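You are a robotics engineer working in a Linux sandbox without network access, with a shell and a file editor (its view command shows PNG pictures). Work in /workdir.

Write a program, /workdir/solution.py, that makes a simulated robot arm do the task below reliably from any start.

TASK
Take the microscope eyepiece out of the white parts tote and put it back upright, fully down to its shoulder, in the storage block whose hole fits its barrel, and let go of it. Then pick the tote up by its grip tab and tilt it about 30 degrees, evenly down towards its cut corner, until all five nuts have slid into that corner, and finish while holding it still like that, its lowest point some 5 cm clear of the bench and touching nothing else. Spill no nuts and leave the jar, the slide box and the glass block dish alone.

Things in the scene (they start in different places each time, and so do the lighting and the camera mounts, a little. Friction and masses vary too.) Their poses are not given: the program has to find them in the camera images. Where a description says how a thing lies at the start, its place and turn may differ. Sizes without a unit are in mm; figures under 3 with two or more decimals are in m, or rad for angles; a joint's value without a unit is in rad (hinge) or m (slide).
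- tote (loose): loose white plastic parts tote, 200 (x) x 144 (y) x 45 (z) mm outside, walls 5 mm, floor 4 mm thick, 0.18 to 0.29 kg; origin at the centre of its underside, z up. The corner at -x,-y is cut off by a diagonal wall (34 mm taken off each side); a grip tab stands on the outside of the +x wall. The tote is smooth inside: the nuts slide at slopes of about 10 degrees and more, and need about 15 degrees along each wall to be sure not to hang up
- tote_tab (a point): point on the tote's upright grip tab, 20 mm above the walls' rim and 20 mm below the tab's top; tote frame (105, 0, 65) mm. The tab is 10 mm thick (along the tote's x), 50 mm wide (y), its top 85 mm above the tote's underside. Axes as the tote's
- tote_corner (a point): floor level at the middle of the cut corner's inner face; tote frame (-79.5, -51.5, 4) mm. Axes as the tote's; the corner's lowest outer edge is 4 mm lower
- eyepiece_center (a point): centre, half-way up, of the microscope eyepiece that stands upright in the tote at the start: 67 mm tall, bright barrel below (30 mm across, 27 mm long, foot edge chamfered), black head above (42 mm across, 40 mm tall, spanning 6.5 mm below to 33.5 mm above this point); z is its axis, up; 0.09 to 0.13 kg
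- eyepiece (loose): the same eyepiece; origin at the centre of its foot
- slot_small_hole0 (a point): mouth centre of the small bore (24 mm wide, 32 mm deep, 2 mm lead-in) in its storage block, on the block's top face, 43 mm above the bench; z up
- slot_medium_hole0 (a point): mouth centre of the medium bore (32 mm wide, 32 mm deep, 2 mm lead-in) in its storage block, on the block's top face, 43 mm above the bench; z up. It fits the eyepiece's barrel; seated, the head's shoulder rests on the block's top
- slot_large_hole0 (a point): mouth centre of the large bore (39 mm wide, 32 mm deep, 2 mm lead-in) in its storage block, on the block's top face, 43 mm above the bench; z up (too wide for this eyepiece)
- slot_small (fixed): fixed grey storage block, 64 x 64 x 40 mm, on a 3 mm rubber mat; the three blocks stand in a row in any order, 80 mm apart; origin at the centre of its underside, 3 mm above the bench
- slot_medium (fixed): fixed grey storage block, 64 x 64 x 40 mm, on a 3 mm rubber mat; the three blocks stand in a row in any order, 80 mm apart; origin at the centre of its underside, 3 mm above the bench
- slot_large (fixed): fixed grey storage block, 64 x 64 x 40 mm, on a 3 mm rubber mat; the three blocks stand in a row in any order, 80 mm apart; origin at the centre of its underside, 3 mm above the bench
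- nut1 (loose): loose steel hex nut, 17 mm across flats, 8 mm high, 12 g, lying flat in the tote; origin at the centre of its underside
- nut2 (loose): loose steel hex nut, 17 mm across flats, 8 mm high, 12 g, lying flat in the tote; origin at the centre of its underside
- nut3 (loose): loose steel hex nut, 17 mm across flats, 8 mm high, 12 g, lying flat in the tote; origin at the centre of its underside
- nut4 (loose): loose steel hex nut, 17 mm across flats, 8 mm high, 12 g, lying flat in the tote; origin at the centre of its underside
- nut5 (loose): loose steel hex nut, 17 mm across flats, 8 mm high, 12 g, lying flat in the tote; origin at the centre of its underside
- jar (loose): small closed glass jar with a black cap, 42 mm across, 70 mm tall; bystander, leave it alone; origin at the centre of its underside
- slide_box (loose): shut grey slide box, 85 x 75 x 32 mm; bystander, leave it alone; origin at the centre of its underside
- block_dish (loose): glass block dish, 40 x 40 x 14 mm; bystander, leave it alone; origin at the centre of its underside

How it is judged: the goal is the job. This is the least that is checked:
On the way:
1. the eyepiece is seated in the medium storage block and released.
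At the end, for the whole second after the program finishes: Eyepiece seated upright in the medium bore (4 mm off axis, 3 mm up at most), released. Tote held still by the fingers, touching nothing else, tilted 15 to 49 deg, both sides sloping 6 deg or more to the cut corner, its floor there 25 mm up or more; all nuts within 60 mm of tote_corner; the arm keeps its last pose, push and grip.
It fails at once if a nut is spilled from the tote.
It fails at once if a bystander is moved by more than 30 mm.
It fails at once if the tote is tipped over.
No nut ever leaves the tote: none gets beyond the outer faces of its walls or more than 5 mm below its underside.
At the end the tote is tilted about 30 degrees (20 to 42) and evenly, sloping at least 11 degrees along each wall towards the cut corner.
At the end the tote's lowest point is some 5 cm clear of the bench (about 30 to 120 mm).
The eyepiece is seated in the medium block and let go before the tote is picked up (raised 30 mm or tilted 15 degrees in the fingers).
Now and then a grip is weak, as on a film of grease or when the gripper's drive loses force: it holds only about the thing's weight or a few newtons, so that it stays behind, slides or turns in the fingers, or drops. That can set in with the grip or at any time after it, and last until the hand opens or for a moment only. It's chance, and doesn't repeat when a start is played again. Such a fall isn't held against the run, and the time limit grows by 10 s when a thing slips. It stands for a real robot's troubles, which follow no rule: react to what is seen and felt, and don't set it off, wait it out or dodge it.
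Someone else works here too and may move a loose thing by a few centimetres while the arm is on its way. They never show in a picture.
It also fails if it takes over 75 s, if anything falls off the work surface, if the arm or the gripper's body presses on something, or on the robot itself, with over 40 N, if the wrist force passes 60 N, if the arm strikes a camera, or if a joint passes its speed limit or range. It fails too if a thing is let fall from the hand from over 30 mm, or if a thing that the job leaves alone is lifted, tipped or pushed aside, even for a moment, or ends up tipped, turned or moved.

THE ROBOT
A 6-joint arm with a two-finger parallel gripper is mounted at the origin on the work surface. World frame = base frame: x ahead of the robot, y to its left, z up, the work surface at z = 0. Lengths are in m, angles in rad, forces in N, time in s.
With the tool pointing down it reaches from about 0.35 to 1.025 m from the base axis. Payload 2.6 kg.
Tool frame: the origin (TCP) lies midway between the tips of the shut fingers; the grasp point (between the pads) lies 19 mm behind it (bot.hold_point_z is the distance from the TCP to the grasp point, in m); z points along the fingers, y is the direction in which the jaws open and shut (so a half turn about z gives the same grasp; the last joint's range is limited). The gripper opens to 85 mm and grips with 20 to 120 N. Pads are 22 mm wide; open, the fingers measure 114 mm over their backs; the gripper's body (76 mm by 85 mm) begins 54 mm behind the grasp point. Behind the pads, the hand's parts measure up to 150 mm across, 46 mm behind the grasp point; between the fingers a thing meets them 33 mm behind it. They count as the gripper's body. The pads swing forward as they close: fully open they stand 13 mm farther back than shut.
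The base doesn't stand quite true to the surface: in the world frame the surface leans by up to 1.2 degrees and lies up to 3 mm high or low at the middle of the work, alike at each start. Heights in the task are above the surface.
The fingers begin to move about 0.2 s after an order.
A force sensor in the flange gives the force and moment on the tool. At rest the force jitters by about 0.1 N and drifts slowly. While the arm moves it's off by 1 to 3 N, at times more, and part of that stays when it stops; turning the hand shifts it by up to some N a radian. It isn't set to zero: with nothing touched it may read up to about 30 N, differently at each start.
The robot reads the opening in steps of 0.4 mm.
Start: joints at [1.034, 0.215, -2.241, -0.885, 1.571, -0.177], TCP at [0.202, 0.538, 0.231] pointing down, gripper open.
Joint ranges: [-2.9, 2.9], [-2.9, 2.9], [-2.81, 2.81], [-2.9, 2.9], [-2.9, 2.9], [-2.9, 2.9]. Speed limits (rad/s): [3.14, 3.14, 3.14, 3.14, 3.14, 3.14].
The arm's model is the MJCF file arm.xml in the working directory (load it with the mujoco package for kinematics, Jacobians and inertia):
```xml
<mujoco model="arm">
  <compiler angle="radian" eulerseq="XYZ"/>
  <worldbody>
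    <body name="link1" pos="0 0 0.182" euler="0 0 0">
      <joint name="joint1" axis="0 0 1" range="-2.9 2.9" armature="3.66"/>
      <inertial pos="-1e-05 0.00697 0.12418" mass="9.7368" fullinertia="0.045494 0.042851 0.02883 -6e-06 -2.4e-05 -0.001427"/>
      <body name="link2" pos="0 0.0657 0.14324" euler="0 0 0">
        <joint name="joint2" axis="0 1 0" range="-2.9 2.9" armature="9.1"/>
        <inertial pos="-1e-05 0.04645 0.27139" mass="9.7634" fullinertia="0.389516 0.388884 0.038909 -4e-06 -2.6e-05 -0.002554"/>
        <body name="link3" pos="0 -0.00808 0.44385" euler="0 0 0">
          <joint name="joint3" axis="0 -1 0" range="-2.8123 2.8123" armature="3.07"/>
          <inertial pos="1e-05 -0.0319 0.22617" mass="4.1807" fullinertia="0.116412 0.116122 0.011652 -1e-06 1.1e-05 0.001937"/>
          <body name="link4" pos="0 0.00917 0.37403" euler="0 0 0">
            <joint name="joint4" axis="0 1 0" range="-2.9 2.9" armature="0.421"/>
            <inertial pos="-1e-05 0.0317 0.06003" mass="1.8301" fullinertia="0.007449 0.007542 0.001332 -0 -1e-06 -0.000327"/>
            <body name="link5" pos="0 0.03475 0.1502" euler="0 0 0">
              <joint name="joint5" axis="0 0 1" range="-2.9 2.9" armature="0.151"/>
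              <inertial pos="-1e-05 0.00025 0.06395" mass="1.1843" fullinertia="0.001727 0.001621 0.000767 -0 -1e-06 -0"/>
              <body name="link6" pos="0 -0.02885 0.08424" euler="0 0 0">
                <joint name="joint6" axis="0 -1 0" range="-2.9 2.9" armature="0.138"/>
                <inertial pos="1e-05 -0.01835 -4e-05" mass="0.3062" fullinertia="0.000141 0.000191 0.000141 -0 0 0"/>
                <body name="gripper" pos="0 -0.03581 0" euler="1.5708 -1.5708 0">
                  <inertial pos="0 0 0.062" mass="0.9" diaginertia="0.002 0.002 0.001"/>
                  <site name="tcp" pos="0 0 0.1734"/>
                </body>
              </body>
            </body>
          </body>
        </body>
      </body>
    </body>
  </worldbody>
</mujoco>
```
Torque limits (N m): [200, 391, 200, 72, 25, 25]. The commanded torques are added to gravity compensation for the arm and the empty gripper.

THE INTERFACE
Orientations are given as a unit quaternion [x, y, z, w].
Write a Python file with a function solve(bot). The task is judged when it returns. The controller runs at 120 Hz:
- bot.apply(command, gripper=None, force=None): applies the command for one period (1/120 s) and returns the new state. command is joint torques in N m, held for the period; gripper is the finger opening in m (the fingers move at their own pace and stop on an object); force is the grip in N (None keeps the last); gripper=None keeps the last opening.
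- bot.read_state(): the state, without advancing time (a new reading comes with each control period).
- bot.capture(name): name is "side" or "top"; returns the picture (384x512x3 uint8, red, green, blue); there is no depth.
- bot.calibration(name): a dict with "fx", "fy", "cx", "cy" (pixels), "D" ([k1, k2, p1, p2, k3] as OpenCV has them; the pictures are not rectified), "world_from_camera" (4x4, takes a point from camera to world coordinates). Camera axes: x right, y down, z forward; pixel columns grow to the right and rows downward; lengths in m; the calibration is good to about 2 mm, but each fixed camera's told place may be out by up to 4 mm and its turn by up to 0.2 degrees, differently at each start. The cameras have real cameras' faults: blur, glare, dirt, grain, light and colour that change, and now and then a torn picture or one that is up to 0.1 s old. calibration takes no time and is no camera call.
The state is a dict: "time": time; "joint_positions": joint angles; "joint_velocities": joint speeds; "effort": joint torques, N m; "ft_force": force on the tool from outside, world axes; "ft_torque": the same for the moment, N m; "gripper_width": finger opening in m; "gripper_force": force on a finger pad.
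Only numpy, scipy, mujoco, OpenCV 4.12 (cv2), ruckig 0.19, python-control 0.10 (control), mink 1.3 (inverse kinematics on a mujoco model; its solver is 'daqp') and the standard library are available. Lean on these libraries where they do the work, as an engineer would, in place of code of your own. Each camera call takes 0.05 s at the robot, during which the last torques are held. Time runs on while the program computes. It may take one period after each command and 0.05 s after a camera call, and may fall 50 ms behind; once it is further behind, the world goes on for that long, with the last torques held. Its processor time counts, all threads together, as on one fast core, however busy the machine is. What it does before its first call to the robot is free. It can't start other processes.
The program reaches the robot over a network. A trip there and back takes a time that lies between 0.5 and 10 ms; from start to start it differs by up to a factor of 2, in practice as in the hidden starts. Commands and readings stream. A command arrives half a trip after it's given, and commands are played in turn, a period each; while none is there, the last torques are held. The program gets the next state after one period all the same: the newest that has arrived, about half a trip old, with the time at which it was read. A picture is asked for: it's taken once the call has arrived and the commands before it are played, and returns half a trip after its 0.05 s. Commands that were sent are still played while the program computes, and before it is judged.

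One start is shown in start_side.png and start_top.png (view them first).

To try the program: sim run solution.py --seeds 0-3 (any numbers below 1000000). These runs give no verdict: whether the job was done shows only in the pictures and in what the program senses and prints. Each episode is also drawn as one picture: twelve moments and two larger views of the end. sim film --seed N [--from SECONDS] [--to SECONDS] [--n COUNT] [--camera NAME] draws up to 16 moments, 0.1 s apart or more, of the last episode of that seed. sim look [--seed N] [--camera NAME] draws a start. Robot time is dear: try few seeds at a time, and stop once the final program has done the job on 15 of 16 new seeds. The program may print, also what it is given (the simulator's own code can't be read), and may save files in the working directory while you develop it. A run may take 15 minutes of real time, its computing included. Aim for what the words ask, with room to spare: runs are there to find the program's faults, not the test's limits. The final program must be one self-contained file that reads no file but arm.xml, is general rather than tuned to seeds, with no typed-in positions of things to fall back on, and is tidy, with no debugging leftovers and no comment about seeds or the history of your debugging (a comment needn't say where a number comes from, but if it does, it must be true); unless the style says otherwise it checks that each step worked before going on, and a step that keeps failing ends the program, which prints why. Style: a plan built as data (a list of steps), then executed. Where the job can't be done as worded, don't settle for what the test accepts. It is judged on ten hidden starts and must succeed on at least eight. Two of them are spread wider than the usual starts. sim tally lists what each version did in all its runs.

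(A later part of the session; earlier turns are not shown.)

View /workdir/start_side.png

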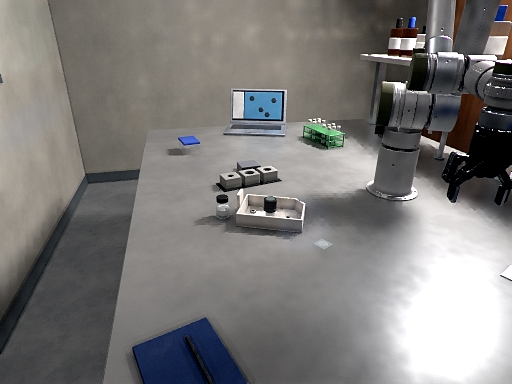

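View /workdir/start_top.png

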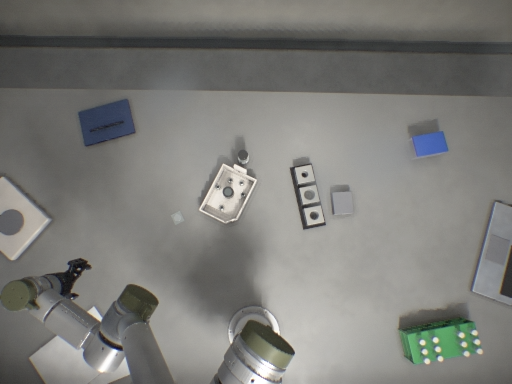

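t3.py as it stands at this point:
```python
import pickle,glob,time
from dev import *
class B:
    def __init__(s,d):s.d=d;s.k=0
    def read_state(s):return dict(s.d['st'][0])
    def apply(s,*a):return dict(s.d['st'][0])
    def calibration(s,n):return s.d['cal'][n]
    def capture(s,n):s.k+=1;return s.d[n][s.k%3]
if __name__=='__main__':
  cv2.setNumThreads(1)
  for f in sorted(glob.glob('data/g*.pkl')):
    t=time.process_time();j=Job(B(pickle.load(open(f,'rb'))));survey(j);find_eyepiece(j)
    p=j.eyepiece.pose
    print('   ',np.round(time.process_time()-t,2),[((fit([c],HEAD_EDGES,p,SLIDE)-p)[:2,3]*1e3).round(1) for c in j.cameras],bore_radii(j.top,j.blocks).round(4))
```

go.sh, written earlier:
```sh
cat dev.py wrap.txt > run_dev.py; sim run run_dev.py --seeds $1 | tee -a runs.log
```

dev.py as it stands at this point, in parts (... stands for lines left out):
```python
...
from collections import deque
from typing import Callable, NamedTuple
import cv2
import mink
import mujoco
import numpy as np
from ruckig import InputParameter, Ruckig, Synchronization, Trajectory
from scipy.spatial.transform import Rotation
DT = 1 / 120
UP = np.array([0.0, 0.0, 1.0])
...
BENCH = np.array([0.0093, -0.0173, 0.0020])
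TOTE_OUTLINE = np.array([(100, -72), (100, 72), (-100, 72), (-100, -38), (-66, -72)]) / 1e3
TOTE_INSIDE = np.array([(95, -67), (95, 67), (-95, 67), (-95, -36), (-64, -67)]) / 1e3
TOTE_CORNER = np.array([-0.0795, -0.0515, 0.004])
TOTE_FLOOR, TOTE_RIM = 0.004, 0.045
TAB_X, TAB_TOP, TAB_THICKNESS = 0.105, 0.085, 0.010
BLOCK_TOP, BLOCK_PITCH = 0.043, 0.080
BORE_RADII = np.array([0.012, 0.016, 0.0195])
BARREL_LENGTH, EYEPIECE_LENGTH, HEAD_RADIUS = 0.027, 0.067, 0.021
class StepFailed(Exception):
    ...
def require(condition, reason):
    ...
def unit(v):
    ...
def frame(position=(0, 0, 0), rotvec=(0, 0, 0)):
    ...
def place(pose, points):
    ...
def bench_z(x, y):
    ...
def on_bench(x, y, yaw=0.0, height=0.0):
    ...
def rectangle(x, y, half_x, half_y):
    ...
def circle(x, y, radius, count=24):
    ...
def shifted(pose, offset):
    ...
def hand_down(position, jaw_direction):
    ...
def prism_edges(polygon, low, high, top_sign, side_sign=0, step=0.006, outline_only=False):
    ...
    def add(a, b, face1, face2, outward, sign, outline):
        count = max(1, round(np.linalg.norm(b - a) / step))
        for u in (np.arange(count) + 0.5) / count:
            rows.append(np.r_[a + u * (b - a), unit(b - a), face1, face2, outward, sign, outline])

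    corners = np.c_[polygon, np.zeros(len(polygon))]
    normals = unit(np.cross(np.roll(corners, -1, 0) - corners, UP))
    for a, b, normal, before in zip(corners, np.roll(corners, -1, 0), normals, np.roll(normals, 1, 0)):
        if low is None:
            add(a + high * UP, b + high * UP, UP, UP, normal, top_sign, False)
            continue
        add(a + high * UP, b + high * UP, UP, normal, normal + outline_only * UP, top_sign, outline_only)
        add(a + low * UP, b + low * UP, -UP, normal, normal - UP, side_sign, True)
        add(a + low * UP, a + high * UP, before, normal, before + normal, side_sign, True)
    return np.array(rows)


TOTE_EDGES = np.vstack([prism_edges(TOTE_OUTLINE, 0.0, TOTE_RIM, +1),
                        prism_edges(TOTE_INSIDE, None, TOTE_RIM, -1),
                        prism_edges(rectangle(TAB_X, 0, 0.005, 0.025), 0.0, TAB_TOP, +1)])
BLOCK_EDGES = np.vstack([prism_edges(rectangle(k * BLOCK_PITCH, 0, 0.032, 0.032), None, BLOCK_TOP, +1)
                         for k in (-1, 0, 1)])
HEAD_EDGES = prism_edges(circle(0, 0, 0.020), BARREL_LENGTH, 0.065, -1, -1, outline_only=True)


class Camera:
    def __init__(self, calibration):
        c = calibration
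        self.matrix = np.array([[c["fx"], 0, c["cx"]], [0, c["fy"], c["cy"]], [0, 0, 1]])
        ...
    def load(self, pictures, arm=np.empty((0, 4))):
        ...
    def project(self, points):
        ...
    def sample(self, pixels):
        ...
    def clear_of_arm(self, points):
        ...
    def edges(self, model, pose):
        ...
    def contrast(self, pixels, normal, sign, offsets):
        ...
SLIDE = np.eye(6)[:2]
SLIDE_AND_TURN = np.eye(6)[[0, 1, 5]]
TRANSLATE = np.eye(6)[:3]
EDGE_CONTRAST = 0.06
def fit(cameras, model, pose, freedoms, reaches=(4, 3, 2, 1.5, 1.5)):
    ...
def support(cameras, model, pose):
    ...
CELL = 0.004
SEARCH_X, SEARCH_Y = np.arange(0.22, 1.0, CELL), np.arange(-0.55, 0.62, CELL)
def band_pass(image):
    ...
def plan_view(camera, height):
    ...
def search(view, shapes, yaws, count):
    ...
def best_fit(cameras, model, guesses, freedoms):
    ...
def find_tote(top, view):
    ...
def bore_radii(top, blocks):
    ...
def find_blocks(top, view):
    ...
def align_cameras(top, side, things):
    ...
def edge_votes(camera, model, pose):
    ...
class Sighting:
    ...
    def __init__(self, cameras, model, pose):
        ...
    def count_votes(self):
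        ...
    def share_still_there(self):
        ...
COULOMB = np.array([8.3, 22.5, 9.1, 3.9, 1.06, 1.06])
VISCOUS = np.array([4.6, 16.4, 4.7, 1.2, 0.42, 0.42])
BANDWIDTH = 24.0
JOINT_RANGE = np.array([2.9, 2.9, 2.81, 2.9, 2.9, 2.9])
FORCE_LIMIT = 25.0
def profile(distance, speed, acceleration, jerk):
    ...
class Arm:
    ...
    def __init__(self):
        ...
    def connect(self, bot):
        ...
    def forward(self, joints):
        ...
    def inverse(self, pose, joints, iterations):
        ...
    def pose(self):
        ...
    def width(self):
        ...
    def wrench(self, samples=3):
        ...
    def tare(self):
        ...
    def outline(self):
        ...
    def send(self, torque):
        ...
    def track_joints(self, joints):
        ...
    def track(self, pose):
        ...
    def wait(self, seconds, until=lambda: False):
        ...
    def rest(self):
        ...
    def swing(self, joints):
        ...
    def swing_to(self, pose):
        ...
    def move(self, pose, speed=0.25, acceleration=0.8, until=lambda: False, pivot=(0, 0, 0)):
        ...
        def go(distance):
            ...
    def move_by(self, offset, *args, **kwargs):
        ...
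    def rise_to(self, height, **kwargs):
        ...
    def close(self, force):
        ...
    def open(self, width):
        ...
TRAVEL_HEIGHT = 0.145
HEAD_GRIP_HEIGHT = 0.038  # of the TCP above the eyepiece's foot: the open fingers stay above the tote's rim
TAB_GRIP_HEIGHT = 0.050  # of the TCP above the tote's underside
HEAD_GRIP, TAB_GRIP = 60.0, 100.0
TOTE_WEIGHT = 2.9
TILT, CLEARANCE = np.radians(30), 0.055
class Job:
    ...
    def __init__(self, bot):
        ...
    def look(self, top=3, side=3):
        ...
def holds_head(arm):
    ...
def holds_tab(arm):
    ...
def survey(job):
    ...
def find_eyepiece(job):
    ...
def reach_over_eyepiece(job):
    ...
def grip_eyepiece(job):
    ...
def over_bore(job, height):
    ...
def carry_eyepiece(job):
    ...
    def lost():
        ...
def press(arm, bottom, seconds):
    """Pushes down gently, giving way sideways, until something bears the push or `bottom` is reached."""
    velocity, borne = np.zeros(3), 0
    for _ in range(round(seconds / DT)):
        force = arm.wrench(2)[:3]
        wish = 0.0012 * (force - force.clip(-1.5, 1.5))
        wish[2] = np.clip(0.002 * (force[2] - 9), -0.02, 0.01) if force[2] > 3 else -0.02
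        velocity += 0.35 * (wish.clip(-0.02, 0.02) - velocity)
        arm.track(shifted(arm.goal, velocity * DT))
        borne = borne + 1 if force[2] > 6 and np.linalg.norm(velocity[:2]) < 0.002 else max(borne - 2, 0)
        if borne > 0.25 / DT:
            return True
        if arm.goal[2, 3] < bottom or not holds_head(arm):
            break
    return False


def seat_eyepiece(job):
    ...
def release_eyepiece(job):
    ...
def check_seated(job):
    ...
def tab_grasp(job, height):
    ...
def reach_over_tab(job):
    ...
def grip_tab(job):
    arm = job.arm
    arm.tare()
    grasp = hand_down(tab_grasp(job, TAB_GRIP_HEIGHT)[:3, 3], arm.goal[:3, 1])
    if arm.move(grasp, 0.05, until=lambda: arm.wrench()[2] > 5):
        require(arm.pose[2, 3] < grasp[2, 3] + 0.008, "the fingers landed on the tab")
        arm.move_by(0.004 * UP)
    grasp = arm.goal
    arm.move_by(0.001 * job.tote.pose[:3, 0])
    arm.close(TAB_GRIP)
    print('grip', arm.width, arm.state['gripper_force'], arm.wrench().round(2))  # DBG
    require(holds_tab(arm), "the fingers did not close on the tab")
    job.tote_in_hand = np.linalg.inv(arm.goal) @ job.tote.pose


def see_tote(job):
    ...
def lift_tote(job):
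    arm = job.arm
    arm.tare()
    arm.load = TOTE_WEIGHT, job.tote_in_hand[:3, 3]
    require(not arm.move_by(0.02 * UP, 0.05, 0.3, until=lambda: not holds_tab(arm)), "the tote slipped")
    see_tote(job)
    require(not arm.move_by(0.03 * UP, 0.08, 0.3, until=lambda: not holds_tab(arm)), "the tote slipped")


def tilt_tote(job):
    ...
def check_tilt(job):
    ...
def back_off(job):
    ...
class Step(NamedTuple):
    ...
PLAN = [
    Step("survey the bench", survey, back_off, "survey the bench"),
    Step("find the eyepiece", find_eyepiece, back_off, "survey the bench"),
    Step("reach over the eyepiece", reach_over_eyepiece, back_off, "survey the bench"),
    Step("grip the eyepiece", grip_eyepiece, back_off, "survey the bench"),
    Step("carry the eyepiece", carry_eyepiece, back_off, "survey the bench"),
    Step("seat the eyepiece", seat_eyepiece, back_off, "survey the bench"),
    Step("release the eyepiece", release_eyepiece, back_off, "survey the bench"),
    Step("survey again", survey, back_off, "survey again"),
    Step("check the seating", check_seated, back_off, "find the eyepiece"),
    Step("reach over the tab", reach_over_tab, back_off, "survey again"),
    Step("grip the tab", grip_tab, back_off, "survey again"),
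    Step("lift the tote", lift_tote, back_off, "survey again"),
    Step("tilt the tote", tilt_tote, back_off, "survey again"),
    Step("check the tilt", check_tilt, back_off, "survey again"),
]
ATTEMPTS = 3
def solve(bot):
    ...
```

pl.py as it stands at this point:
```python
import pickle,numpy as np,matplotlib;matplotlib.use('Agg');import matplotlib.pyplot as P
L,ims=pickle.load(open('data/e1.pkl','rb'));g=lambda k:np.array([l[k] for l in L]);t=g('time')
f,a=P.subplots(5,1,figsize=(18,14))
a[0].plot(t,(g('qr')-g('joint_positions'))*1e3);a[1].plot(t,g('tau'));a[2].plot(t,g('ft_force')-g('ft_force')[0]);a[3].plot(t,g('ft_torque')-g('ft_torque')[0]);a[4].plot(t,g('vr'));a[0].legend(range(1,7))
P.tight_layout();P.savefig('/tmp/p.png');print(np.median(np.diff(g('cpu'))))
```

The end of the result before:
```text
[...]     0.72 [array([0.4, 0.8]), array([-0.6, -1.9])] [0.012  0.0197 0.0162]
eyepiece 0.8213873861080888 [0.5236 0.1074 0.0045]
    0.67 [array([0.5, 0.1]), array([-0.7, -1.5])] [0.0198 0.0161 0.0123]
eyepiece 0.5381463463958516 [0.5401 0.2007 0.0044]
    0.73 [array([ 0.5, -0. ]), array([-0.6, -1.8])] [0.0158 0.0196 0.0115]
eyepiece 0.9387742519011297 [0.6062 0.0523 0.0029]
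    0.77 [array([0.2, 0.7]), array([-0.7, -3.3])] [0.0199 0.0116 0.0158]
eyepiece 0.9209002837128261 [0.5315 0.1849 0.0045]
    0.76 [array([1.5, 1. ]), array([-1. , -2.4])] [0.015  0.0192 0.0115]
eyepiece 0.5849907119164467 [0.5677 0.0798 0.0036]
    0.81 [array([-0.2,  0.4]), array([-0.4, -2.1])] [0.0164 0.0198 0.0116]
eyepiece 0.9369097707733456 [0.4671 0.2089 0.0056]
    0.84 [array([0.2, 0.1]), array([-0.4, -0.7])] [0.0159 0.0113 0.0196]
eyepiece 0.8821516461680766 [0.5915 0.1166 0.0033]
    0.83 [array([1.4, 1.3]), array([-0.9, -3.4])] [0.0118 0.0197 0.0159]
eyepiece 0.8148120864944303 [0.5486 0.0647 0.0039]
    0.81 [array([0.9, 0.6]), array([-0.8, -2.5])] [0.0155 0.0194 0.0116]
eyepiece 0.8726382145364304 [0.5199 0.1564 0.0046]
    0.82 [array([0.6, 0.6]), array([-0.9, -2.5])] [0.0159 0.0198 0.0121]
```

```bash
cd /workdir; sed -i 's/circle(0, 0, 0.020), BARREL_LENGTH, 0.065, -1/circle(0, 0, 0.020), BARREL_LENGTH, EYEPIECE_LENGTH, -1/' dev.py; python t3.py | grep -v "^[te]" | head -8; bash go.sh 0-2
```

```text
    2.29 [array([-0.2,  0.5]), array([-0.2, -1.3])] [0.0158 0.0197 0.0119]
    1.62 [array([0.6, 1.1]), array([-0.6, -1.6])] [0.019  0.0155 0.012 ]
    2.13 [array([ 0.5, -0.1]), array([-0.2, -0.1])] [0.0194 0.0118 0.0158]
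    0.92 [array([0.9, 0.7]), array([-0.6, -1.4])] [0.0155 0.0191 0.0116]
    0.8 [array([0.3, 0.5]), array([-0.3, -1.6])] [0.0108 0.0196 0.0158]
    0.64 [array([0.8, 0.6]), array([-0.8, -2. ])] [0.0112 0.0154 0.0197]
    0.5 [array([0.7, 0.7]), array([-0.5, -1.5])] [0.0115 0.0195 0.0157]
    0.51 [array([0.2, 0. ]), array([-0.1, -0. ])] [0.0156 0.0194 0.0119]
seed 0: ran (26.92 s, 0.92 s of it while the program computed)
  peaks (forces smoothed over 0.04 s; joint_speed as a share of its limit): {'wrist_N': 8.93, 'joint_speed': 0.42}
  printed:
    data/r8038758042.pkl
    0.0 survey the bench
    tote 0.7901226185730162 [ 5.772e-01  2.230e-01 -3.000e-04] [ 0.569  -0.1961  0.042 ]
    0.4 find the eyepiece
    eyepiece 0.9469411718123552 [0.5678 0.2456 0.004 ]
    0.4 reach over the eyepiece
    eyepiece share 1.0
    2.5 grip the eyepiece
    grip 0.040273 62.8857421875
    4.5 carry the eyepiece
    8.2 seat the eyepiece
    seat 0 0 True 0.0265 [0.0005 0.0015] [-1.4  0.7 10.5  0.2  0.5 -0. ]
    10.9 release the eyepiece
    11.3 survey again
    tote 0.7857840158976599 [ 5.779e-01  2.217e-01 -3.000e-04] [ 0.5697 -0.1974  0.042 ]
    14.4 check the seating
    seated 0.7904696008607316 [ 0.0001 -0.      0.0001]
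    14.4 reach over the tab
    tote share 0.9276711864208218
    16.5 grip the tab
    grip 0.008602 97.58288383483887 [-0.12 -0.49  0.9  -0.01  0.03 -0.01]
    19.0 lift the tote
    see 0.64 [ 1.5  0.3 -0.8] [-0.1  0.2 -0.2] 0.008602 97.43999004364014 [-0.06  0.46 -4.14 -0.25 -0.16  0.01] [-0.7 -1. ]
    21.0 tilt the tote
    24.8 check the tilt
    see 0.54 [ 1.6  1.1 -2.5] [-0.5  0.1 -0.2] 0.008602 103.2040286064148 [-0.07  0.21 -2.46  0.06  1.    0.27] [20.  19.5]
    Done.
seed 1: ran (30.71 s, 1.11 s of it while the program computed)
  peaks (forces smoothed over 0.04 s; joint_speed as a share of its limit): {'wrist_N': 14.93, 'joint_speed': 0.42}
  printed:
    data/r8038470634.pkl
    0.0 survey the bench
    tote 0.8340633345599102 [ 5.861e-01  1.653e-01 -5.000e-04] [ 0.4166 -0.1787  0.0448]
    0.5 find the eyepiece
    eyepiece 0.9124718906802188 [0.5874 0.1668 0.0035]
    0.5 reach over the eyepiece
    eyepiece share 0.9981562137253934
    3.0 grip the eyepiece
    grip 0.040273 62.70447492599487
    5.0 carry the eyepiece
    8.3 seat the eyepiece
    seat 0 0 True -0.0002 [ 0.0011 -0.0006] [-0.7  0.3  9.1  0.1  0.1  0. ]
    seat 0 4 False 0.0266 [0.0013 0.0041] [-0.9  0.4 13.5 -0.   0.2 -0. ]
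    14.5 release the eyepiece
    14.9 survey again
    tote 0.8001488033181302 [ 5.831e-01  1.625e-01 -5.000e-04] [ 0.4136 -0.1814  0.0448]
    18.1 check the seating
    seated 0.8422682301439106 [0.0005 0.0001 0.0015]
    18.1 reach over the tab
    tote share 0.8536310723737149
    20.3 grip the tab
    grip 0.008602 98.38605165481567 [-1.3   0.56  7.13  0.01  0.34  0.04]
    22.8 lift the tote
    see 0.4 [ 1.2  0.3 -0.5] [-0.4 -0.1  0.1] 0.008602 97.46583938598633 [  1.31  -0.2  -10.55  -0.17  -0.11  -0.04] [ 0.8 -1.1]
    24.8 tilt the tote
    28.5 check the tilt
    see 0.57 [ 2.1  1.  -0.3] [-0.5  0.   0.3] 0.008602 104.90267157554626 [  1.43   1.26 -10.49   0.7   -0.18  -0.03] [21.5 19.3]
    Done.
seed 2: ran (29.59 s, 1.06 s of it while the program computed)
  peaks (forces smoothed over 0.04 s; joint_speed as a share of its limit): {'wrist_N': 10.18, 'joint_speed': 0.42}
  printed:
    data/r8038346529.pkl
    0.0 survey the bench
    tote 0.8445362928238018 [ 5.522e-01  2.070e-02 -2.000e-04] [ 0.4817 -0.2533  0.0435]
    0.5 find the eyepiece
    eyepiece 0.9506185780796016 [0.5671 0.0096 0.0035]
    0.5 reach over the eyepiece
    eyepiece share 0.8221593001277762
    2.9 grip the eyepiece
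    grip 0.040273 62.70699620246887
    4.9 carry the eyepiece
    7.9 seat the eyepiece
    seat 0 0 True -0.0002 [0.0001 0.0013] [-0.3  0.2  9.   0.  -0.   0. ]
    seat 0 4 True -0.0003 [-0.0002  0.0042] [-0.5  0.5  8.7  0.1  0.1  0. ]
    seat 0 -4 True 0.0265 [-0.0005 -0.004 ] [-1.2 -0.6  8.8 -0.   0.4 -0. ]
    13.3 release the eyepiece
    13.7 survey again
    tote 0.8243301718138712 [ 5.485e-01  2.220e-02 -1.000e-04] [ 0.4779 -0.2518  0.0435]
    16.9 check the seating
    seated 0.8771551212284493 [ 0.0004 -0.0001  0.0002]
    16.9 reach over the tab
    tote share 0.9074929481721026
    19.1 grip the tab
    grip 0.008602 97.53151774406433 [-0.05 -0.08  2.88  0.04  0.13 -0.01]
    21.6 lift the tote
    see 0.62 [-0.6 -1.1 -0.7] [ 0.4  0.  -0.3] 0.008602 97.40574359893799 [-0.18 -0.98 -6.53  0.09  0.14 -0.  ] [0.9 0.7]
    23.6 tilt the tote
    27.3 check the tilt
    see 0.57 [ 1.1 -0.5  0.7] [-0.3 -0.1 -0.2] 0.008602 104.01890516281128 [-0.52 -1.27 -7.11  0.34 -0.54 -0.02] [21.7 20.7]
    Done.
seed 0 drawn, picture: /workdir/pics/film_28_0.png
seed 1 drawn, picture: /workdir/pics/film_28_1.png
seed 2 drawn, picture: /workdir/pics/film_28_2.png
3 run
```

View /workdir/pics/film_28_1.png

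```bash
cd /workdir; cat > pl.py <<'E'
import sys,pickle,numpy as np,matplotlib;matplotlib.use('Agg');import matplotlib.pyplot as P
from dev import Arm
D=pickle.load(open(sys.argv[1],'rb'));L=D['log']
if len(sys.argv)>2:L=[l for l in L if float(sys.argv[2])<l['time']<float(sys.argv[3])]
g=lambda k:np.array([l[k] for l in L]);t=g('time');A=Arm()
p=np.array([A.forward(q)[:3,3] for q in g('joint_positions')]);pr=np.array([A.forward(q)[:3,3] for q in g('qr')])
f,a=P.subplots(7,1,figsize=(18,14),sharex=True)
a[0].plot(t,(g('qr')-g('joint_positions'))*1e3);a[1].plot(t[1:],(pr[:-1]-p[1:])*1e3);a[2].plot(t,g('ft_force')-g('ft_force')[0]);a[3].plot(t,g('ft_torque')-g('ft_torque')[0]);a[4].plot(t,p[:,2]*1e3);a[0].legend(range(1,7));a[5].plot(t,g('gripper_width')*1e3);a[5].plot(t,g('gripper_force'));a[6].plot(t,g('tau'))
for x in a:x.grid()
P.tight_layout();P.savefig('/tmp/p.png')
E
python pl.py data/r8038470634.pkl
```

View /tmp/p.png

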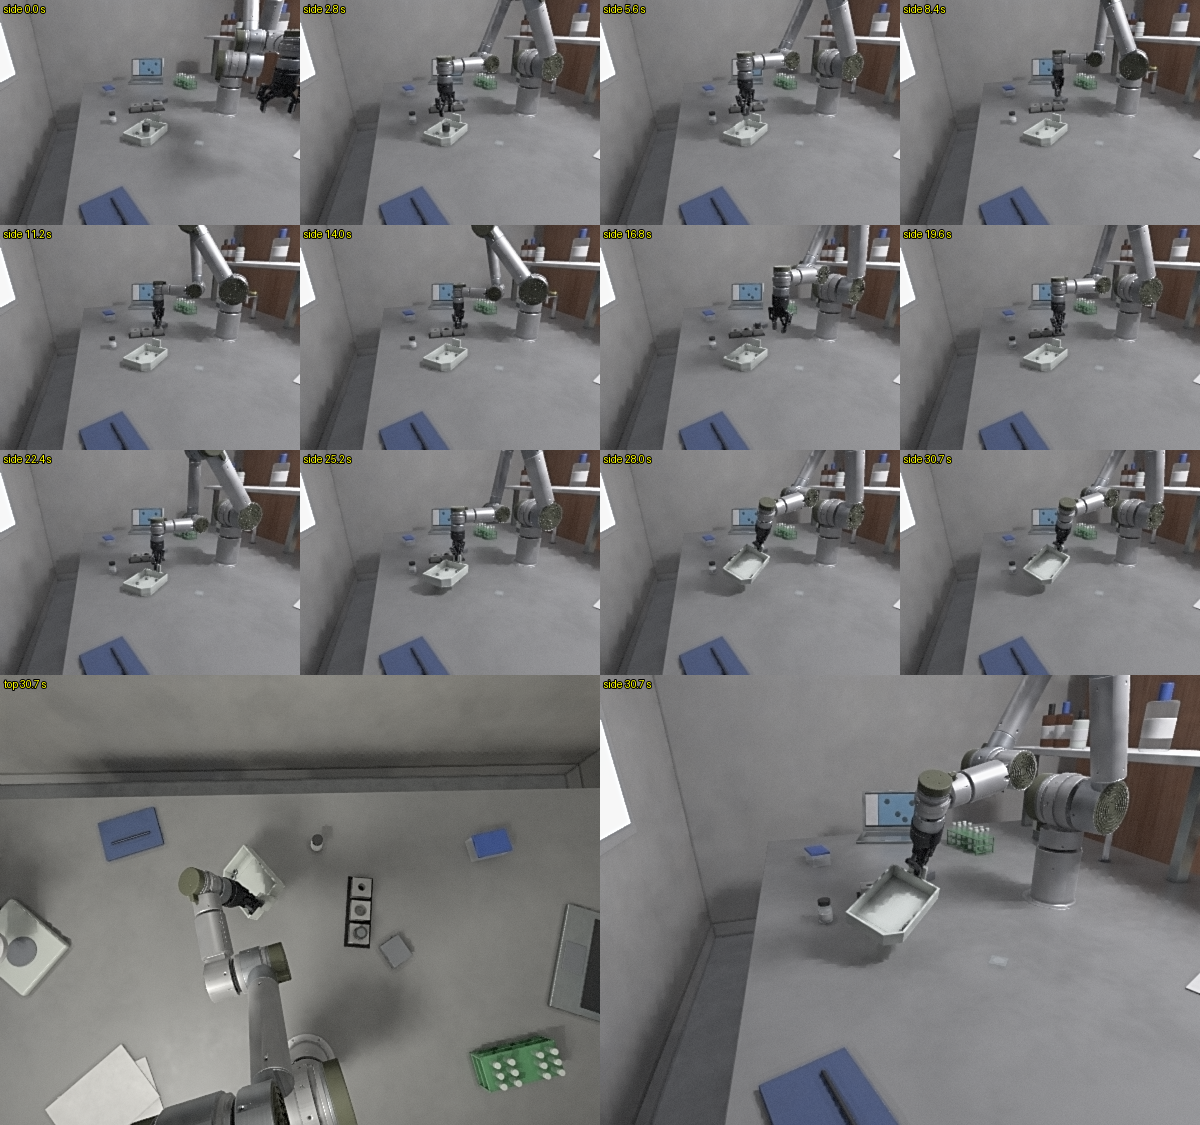

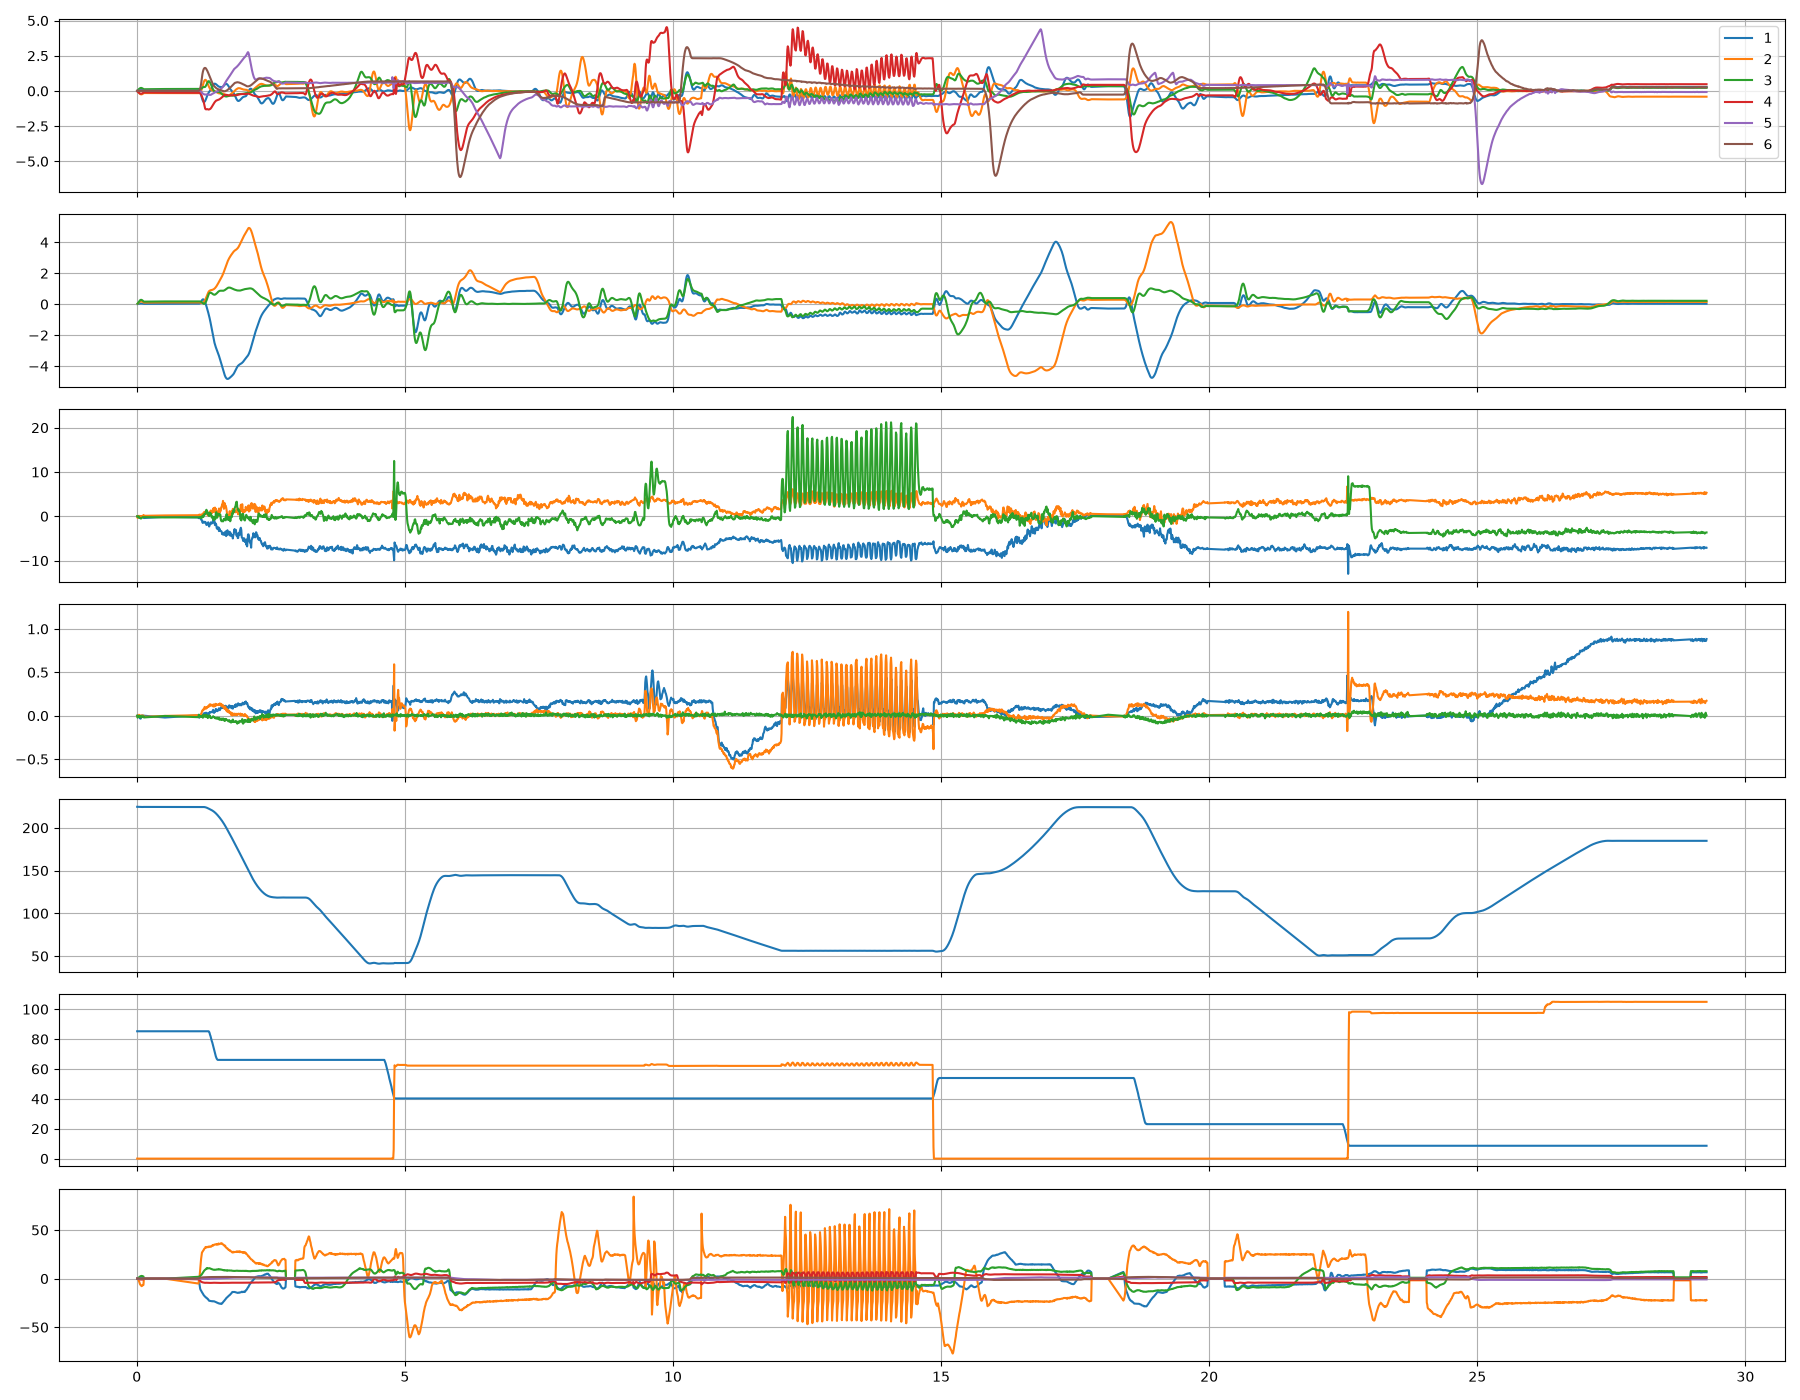

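```bash
cd /workdir; python - <<'E'
s=open('dev.py').read()
s=s.replace('''        wish[2] = np.clip(0.002 * (force[2] - 9), -0.02, 0.01) if force[2] > 3 else -0.02
        velocity += 0.35 * (wish.clip(-0.02, 0.02) - velocity)
''','''        wish[2] = np.interp(force[2], (2, 5, 8, 16, 30), (-0.022, -0.003, 0, 0, 0.004))
        velocity += np.where(np.abs(wish) < np.abs(velocity), 0.6, 0.15) * (wish.clip(-0.025, 0.025) - velocity)
''')
s=s.replace('''    require(not arm.move_by(0.02 * UP, 0.05''','''    require(not arm.move_by(0.025 * UP, 0.05''').replace('''    require(not arm.move_by(0.03 * UP, 0.08, 0.3, until=lambda: not holds_tab(arm)), "the tote slipped")\n''','')
s=s.replace("arm.move_by(0.001 * job.tote.pose[:3, 0])\n    arm.close(TAB_GRIP)","arm.move_by(0.001 * job.tote.pose[:3, 0])\n    arm.close(TAB_GRIP)")
open('dev.py','w').write(s)
E
bash go.sh 3-12 | grep -vE "^    [0-9.]+ [a-z ]+$|drawn"
```

```text
seed 3: ran (25.57 s, 0.78 s of it while the program computed)
  peaks (forces smoothed over 0.04 s; joint_speed as a share of its limit): {'wrist_N': 9.47, 'joint_speed': 0.41}
  printed:
    data/r8214976522.pkl
    tote 0.7695480357445531 [ 0.607   0.0857 -0.001 ] [ 0.6102 -0.0929  0.0415]
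    eyepiece 0.860337594358442 [0.5872 0.0857 0.0033]
    eyepiece share 0.7922253609487676
    grip 0.040273 61.71899914741516
    seat 0 0 True 0.0266 [0.0001 0.0004] [-0.1 -0.9  7.1 -0.2  0.1  0. ]
    tote 0.7240201076275115 [ 0.6074  0.0855 -0.001 ] [ 0.6106 -0.093   0.0415]
    seated 0.9472878156271155 [-0.0009  0.0002  0.0014]
    tote share 0.8832823630517787
    grip 0.008602 97.81676888465881 [-0.18 -0.33  1.43  0.05  0.15 -0.  ]
    see 0.42 [0.5 0.1 0.1] [-0.7 -0.6 -0.3] 0.008602 97.4208390712738 [-0.49  0.23 -4.45 -0.12 -0.41  0.01] [-0.4 -0.8]
    see 0.19 [2.9 2.2 1.8] [-1.4 -0.2 -0.2] 0.008602 104.03877139091492 [-0.35  0.79 -4.17 -0.52  0.28  0.01] [19.9 19.4]
    Done.
seed 4: ran (25.89 s, 0.75 s of it while the program computed)
  peaks (forces smoothed over 0.04 s; joint_speed as a share of its limit): {'wrist_N': 6.33, 'joint_speed': 0.42}
  printed:
    data/r8214943544.pkl
    tote 0.6756179719061078 [ 0.6384  0.0443 -0.0016] [ 0.5515 -0.2185  0.0424]
    eyepiece 0.9506774031215879 [0.6198 0.0728 0.0027]
    eyepiece share 1.0
    grip 0.040273 62.27849006652832
    seat 0 0 True 0.0266 [0.0008 0.0001] [-0.8  0.5  7.5  0.   0.  -0. ]
    tote 0.6629267845759725 [ 0.6382  0.0441 -0.0017] [ 0.5516 -0.2186  0.0424]
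    seated 0.8758912620942301 [0.0012 0.     0.0003]
    tote share 0.9233873012558874
    grip 0.008602 98.2286524772644 [ 0.59 -0.09  1.09  0.02 -0.03  0.  ]
    see 0.65 [ 2.   1.4 -1.6] [-0.2  0.2  0.2] 0.008602 97.49869108200073 [ 0.06  0.91 -3.7  -0.22 -0.07  0.  ] [-0.6 -1. ]
    see 0.72 [ 2.9  2.2 -2. ] [-0.4  0.1  0.2] 0.008602 98.3551561832428 [-0.23  0.47 -5.65  0.1   0.64 -0.08] [20.2 19.4]
    Done.
seed 5: ran (26.33 s, 0.7 s of it while the program computed)
  peaks (forces smoothed over 0.04 s; joint_speed as a share of its limit): {'wrist_N': 7.82, 'joint_speed': 0.42}
  printed:
    data/r8214912194.pkl
    tote 0.757048033020384 [0.4939 0.2048 0.0012] [ 0.5904 -0.141   0.0418]
    eyepiece 0.9430552360189834 [0.5007 0.2215 0.0051]
    eyepiece share 1.0
    grip 0.040273 62.78411149978638
    seat 0 0 True 0.0265 [ 0.0019 -0.0005] [-1.7 -0.5  9.1 -0.1  0.4  0. ]
    tote 0.7562513891719306 [0.4944 0.205  0.0012] [ 0.5908 -0.1407  0.0418]
    seated 0.6459057344440856 [-0.0003 -0.0003  0.0007]
    tote share 0.9569564429138232
    grip 0.008602 97.55465269088745 [-0.06  0.04  3.64  0.02  0.07 -0.02]
    see 0.29 [ 0.8  1.2 -5.3] [-3.8 -1.1 -0.5] 0.00782 99.99672532081604 [-0.46 -0.31 -4.71 -0.17  0.24  0.01] [ 1.9 -4.3]
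    see 0.36 [ -0.3   0.4 -10.8] [-0.6 -0.8 -0.3] 0.00782 103.16362380981445 [ 0.11  1.9  -5.38  0.61 -0.05  0.4 ] [22.2 19.6]
    Done.
seed 6: ran (25.62 s, 0.93 s of it while the program computed)
  peaks (forces smoothed over 0.04 s; joint_speed as a share of its limit): {'wrist_N': 8.72, 'joint_speed': 0.42}
  printed:
    data/r8214992374.pkl
    tote 0.590513677710772 [ 0.5959  0.1262 -0.0008] [ 0.6924 -0.1468  0.04  ]
    eyepiece 0.9479101836444735 [0.6113 0.1122 0.0029]
    eyepiece share 1.0
    grip 0.040273 62.43387579917908
    seat 0 0 True 0.0265 [ 0.0005 -0.0003] [-0.4  1.2  6.7  0.1  0.  -0. ]
    tote 0.6244240497496666 [ 0.5964  0.1267 -0.0008] [ 0.6923 -0.1465  0.04  ]
    seated 0.9142318268829305 [-0.0003  0.0008  0.0018]
    tote share 0.9232192222689451
    grip 0.008602 97.86506295204163 [-0.49 -0.05  2.07 -0.    0.09 -0.03]
    see 0.66 [-0.3 -0.2 -0.9] [-0.1  0.   0. ] 0.008602 97.3881196975708 [ 0.81 -0.26 -4.25  0.19 -0.05  0.05] [0.3 0.8]
    see 0.2 [ 1.3  0.3 -1.1] [-0.1  0.2 -0.2] 0.008602 105.04525065422058 [-1.26  0.24 -5.91 -0.11 -0.62 -0.19] [20.7 21.6]
    Done.
seed 7: ran (27.27 s, 0.9 s of it while the program computed)
  peaks (forces smoothed over 0.04 s; joint_speed as a share of its limit): {'wrist_N': 7.73, 'joint_speed': 0.42}
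  printed:
    data/r8278079084.pkl
    tote 0.82204388837155 [0.4601 0.1662 0.0017] [ 0.4899 -0.281   0.0433]
    eyepiece 0.9524287332373802 [0.4566 0.2022 0.0058]
    eyepiece share 1.0
    grip 0.040273 62.83571004867554
    seat 0 0 True 0.0323 [ 0.0008 -0.0006] [-0.6  0.8  7.4  0.3  0.3 -0. ]
    tote 0.7839108211284027 [0.4603 0.1668 0.0017] [ 0.49   -0.2805  0.0433]
    seated 0.9120673617971722 [-0.0006  0.0002  0.0021]
    tote share 0.9730647143905378
    grip 0.008602 97.81821727752686 [-1.04  0.25  4.08  0.06  0.2   0.02]
    see 0.7 [ 1.5 -0.7 -0.3] [ 0.1 -0.5 -0. ] 0.008602 97.407546043396 [ 0.73 -0.43 -6.87 -0.28 -0.12 -0.01] [ 0.7 -0.9]
    see 0.49 [ 1.9 -0.1 -2.1] [0.  0.  0.1] 0.008602 104.11517143249512 [-0.05  0.15 -5.72  0.39  0.25 -0.08] [21.  19.7]
    Done.
seed 8: ran (26.37 s, 1.21 s of it while the program computed)
  peaks (forces smoothed over 0.04 s; joint_speed as a share of its limit): {'wrist_N': 6.96, 'joint_speed': 0.42}
  printed:
    data/r8278289808.pkl
    tote 0.7767846966253381 [ 0.5831  0.0731 -0.0007] [ 0.6141 -0.2581  0.0412]
    eyepiece 0.9501787130661109 [0.5742 0.0833 0.0035]
    eyepiece share 0.9846681961538138
    grip 0.040273 62.25236177444458
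    seat 0 0 True 0.0266 [0.001  0.0006] [-1.   0.6  9.2  0.2  0.4  0. ]
    tote 0.7554161195710813 [ 0.5835  0.0727 -0.0006] [ 0.6145 -0.2585  0.0411]
    seated 0.8925156977496782 [ 0.0013 -0.0002 -0.0007]
    tote share 0.9814574302593798
    grip 0.008602 97.73757934570312 [ 0.21 -0.61  1.22 -0.07  0.03 -0.02]
    see 0.79 [-1.8 -0.6 -0.5] [-0.3 -0.3 -0.2] 0.008602 97.44251489639282 [-0.42  0.59 -4.83  0.25  0.14  0.01] [1.  0.4]
    see 0.43 [-0.9 -1.2 -0.5] [-0.  -0.4 -0.3] 0.008602 103.30560564994812 [ 1.45  0.61 -2.66  0.19 -0.63  0.02] [21.6 21.4]
    Done.
seed 9: ran (25.7 s, 0.56 s of it while the program computed)
  peaks (forces smoothed over 0.04 s; joint_speed as a share of its limit): {'wrist_N': 8.25, 'joint_speed': 0.42}
  printed:
    data/r8279353842.pkl
    tote 0.6045216733942149 [0.4827 0.0932 0.0011] [ 0.4463 -0.146   0.0443]
    eyepiece 0.9528698971327177 [0.4791 0.112  0.0052]
    eyepiece share 1.0
    grip 0.040273 61.73224925994873
    seat 0 0 True 0.0266 [0.0007 0.0022] [-0.1  0.7  7.9  0.1  0.1 -0. ]
    tote 0.6031341535432377 [0.4829 0.0909 0.0011] [ 0.4466 -0.1482  0.0443]
    seated 0.9038083707945477 [ 0.0006 -0.0012 -0.0004]
    tote share 0.9409051686113213
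    grip 0.008602 98.41965079307556 [-1.49  0.25  4.83  0.06  0.24  0.02]
    see 0.75 [ 1.8  0.7 -0.6] [0.2 0.1 0.2] 0.008602 97.3906946182251 [ 1.12 -0.6  -7.58 -0.28 -0.26 -0.03] [-0.3 -0.7]
    see 0.64 [ 2.1  1.4 -3.1] [0.  0.2 0.1] 0.008602 104.33425784111023 [ 0.82 -0.52 -6.4   0.09  0.39 -0.01] [20.4 19.7]
    Done.
seed 10: ran (17.6 s, 1.34 s of it while the program computed)
  peaks (forces smoothed over 0.04 s; joint_speed as a share of its limit): {'wrist_N': 5.89, 'joint_speed': 0.42}
  printed:
    data/r8289016398.pkl
    tote 0.7484157501349639 [ 0.5805  0.0328 -0.0007] [ 0.5798 -0.1764  0.0419]
    eyepiece 0.9538137542131743 [0.5873 0.0163 0.0032]
    eyepiece share 1.0
    grip 0.040273 61.812368631362915
    seat 0 0 True 0.0266 [ 0.0009 -0.0001] [-0.2  0.5  7.9  0.1  0.2 -0. ]
    tote 0.7181285821580377 [ 0.5805  0.0329 -0.0007] [ 0.5798 -0.1762  0.0419]
    seated 0.7653736884022696 [-0.0002  0.0003  0.0066]
    13.7 s, check the seating: the eyepiece is not seated
    eyepiece 0.04427160286871893 [0.6045 0.1208 0.0031]
    14.3 s, find the eyepiece: the eyepiece is not to be seen
    tote 0.716675843874585 [ 0.5806  0.0329 -0.0007] [ 0.5798 -0.1762  0.0419]
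    eyepiece 0.07566472315454269 [0.6051 0.1214 0.0031]
    15.0 s, find the eyepiece: the eyepiece is not to be seen
    tote 0.7174342724643241 [ 0.5806  0.0329 -0.0007] [ 0.5798 -0.1762  0.0419]
    eyepiece 0.090339396281019 [0.6042 0.1206 0.0031]
    16.0 s, find the eyepiece: the eyepiece is not to be seen
    Giving up: 'find the eyepiece' failed 3 times.
seed 11: ran (17.31 s, 1.13 s of it while the program computed)
  peaks (forces smoothed over 0.04 s; joint_speed as a share of its limit): {'wrist_N': 6.22, 'joint_speed': 0.42}
  printed:
    data/r8320609481.pkl
    tote 0.3359400210735218 [5.324e-01 5.810e-02 3.000e-04] [ 0.5942 -0.126   0.0418]
    eyepiece 0.9255343478277471 [0.5357 0.0667 0.0042]
    eyepiece share 1.0
    grip 0.040273 62.28171229362488
    seat 0 0 True 0.0267 [0.0016 0.0001] [-0.2  1.3  8.1  0.1  0.1  0. ]
    tote 0.42642707104580935 [5.323e-01 5.790e-02 2.000e-04] [ 0.5942 -0.126   0.0418]
    seated 0.7074780363973299 [0.0006 0.0001 0.005 ]
    13.5 s, check the seating: the eyepiece is not seated
    eyepiece -0.058207178202109876 [0.468  0.026  0.0053]
    14.0 s, find the eyepiece: the eyepiece is not to be seen
    tote 0.3288252250563394 [5.326e-01 5.860e-02 2.000e-04] [ 0.5942 -0.126   0.0418]
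    eyepiece 0.09162795169977882 [0.466  0.0256 0.0053]
    14.8 s, find the eyepiece: the eyepiece is not to be seen
    tote 0.3510046450097958 [5.326e-01 5.850e-02 2.000e-04] [ 0.5942 -0.126   0.0418]
    eyepiece 0.10105246127127979 [0.4667 0.0255 0.0053]
    15.7 s, find the eyepiece: the eyepiece is not to be seen
    Giving up: 'find the eyepiece' failed 3 times.
seed 12: ran (34.69 s, 0.82 s of it while the program computed)
  peaks (forces smoothed over 0.04 s; joint_speed as a share of its limit): {'wrist_N': 8.41, 'joint_speed': 0.42}
  printed:
    data/r8327021254.pkl
    tote 0.734160965294762 [5.569e-01 2.142e-01 1.000e-04] [ 0.5533 -0.1248  0.0425]
    eyepiece 0.8777161607573023 [0.5352 0.2411 0.0045]
    eyepiece share 0.8839940412354634
    grip 0.040273 62.59548783302307
    seat 0 0 True 0.0266 [0.0006 0.0004] [-2.5  0.7  8.1  0.1  0.6 -0. ]
    tote 0.6089178133805614 [5.571e-01 2.140e-01 1.000e-04] [ 0.5536 -0.1251  0.0425]
    seated 0.851473260163438 [ 0.0007  0.0012 -0.    ]
    tote share 0.9365296270446477
    grip 0.008602 97.96401500701904 [-0.19 -0.11  1.01  0.08  0.06  0.03]
    see 0.15 [ 2.  -3.  -2.5] [ 0.4 -1.   1. ] 0.009384 13.16222459077835 [ 0.35 -0.44 -0.9  -0.03  0.03 -0.03] [ 0.2 -0.1]
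    19.9 s, tilt the tote: the tote slipped
    tote 0.6064619225130048 [5.563e-01 2.141e-01 1.000e-04] [ 0.5536 -0.1251  0.0425]
    seated 0.8277345385585518 [ 0.0007  0.0011 -0.0001]
    tote share 0.9513514599819839
    grip 0.008602 97.96994090080261 [0.09 0.16 0.51 0.04 0.08 0.01]
    see 0.58 [ 1.3  0.5 -0.6] [ 0.  -0.1  0.1] 0.008602 97.31322526931763 [-0.23 -0.29 -4.38 -0.21 -0.32 -0.01] [-0.7 -0.5]
    see 0.43 [ 2.   0.6 -1.5] [-0.3 -0.2 -0.4] 0.008602 97.68673181533813 [ 0.11 -0.29 -5.01 -0.08  0.3  -0.37] [19.9 20.1]
    Done.
10 run
```

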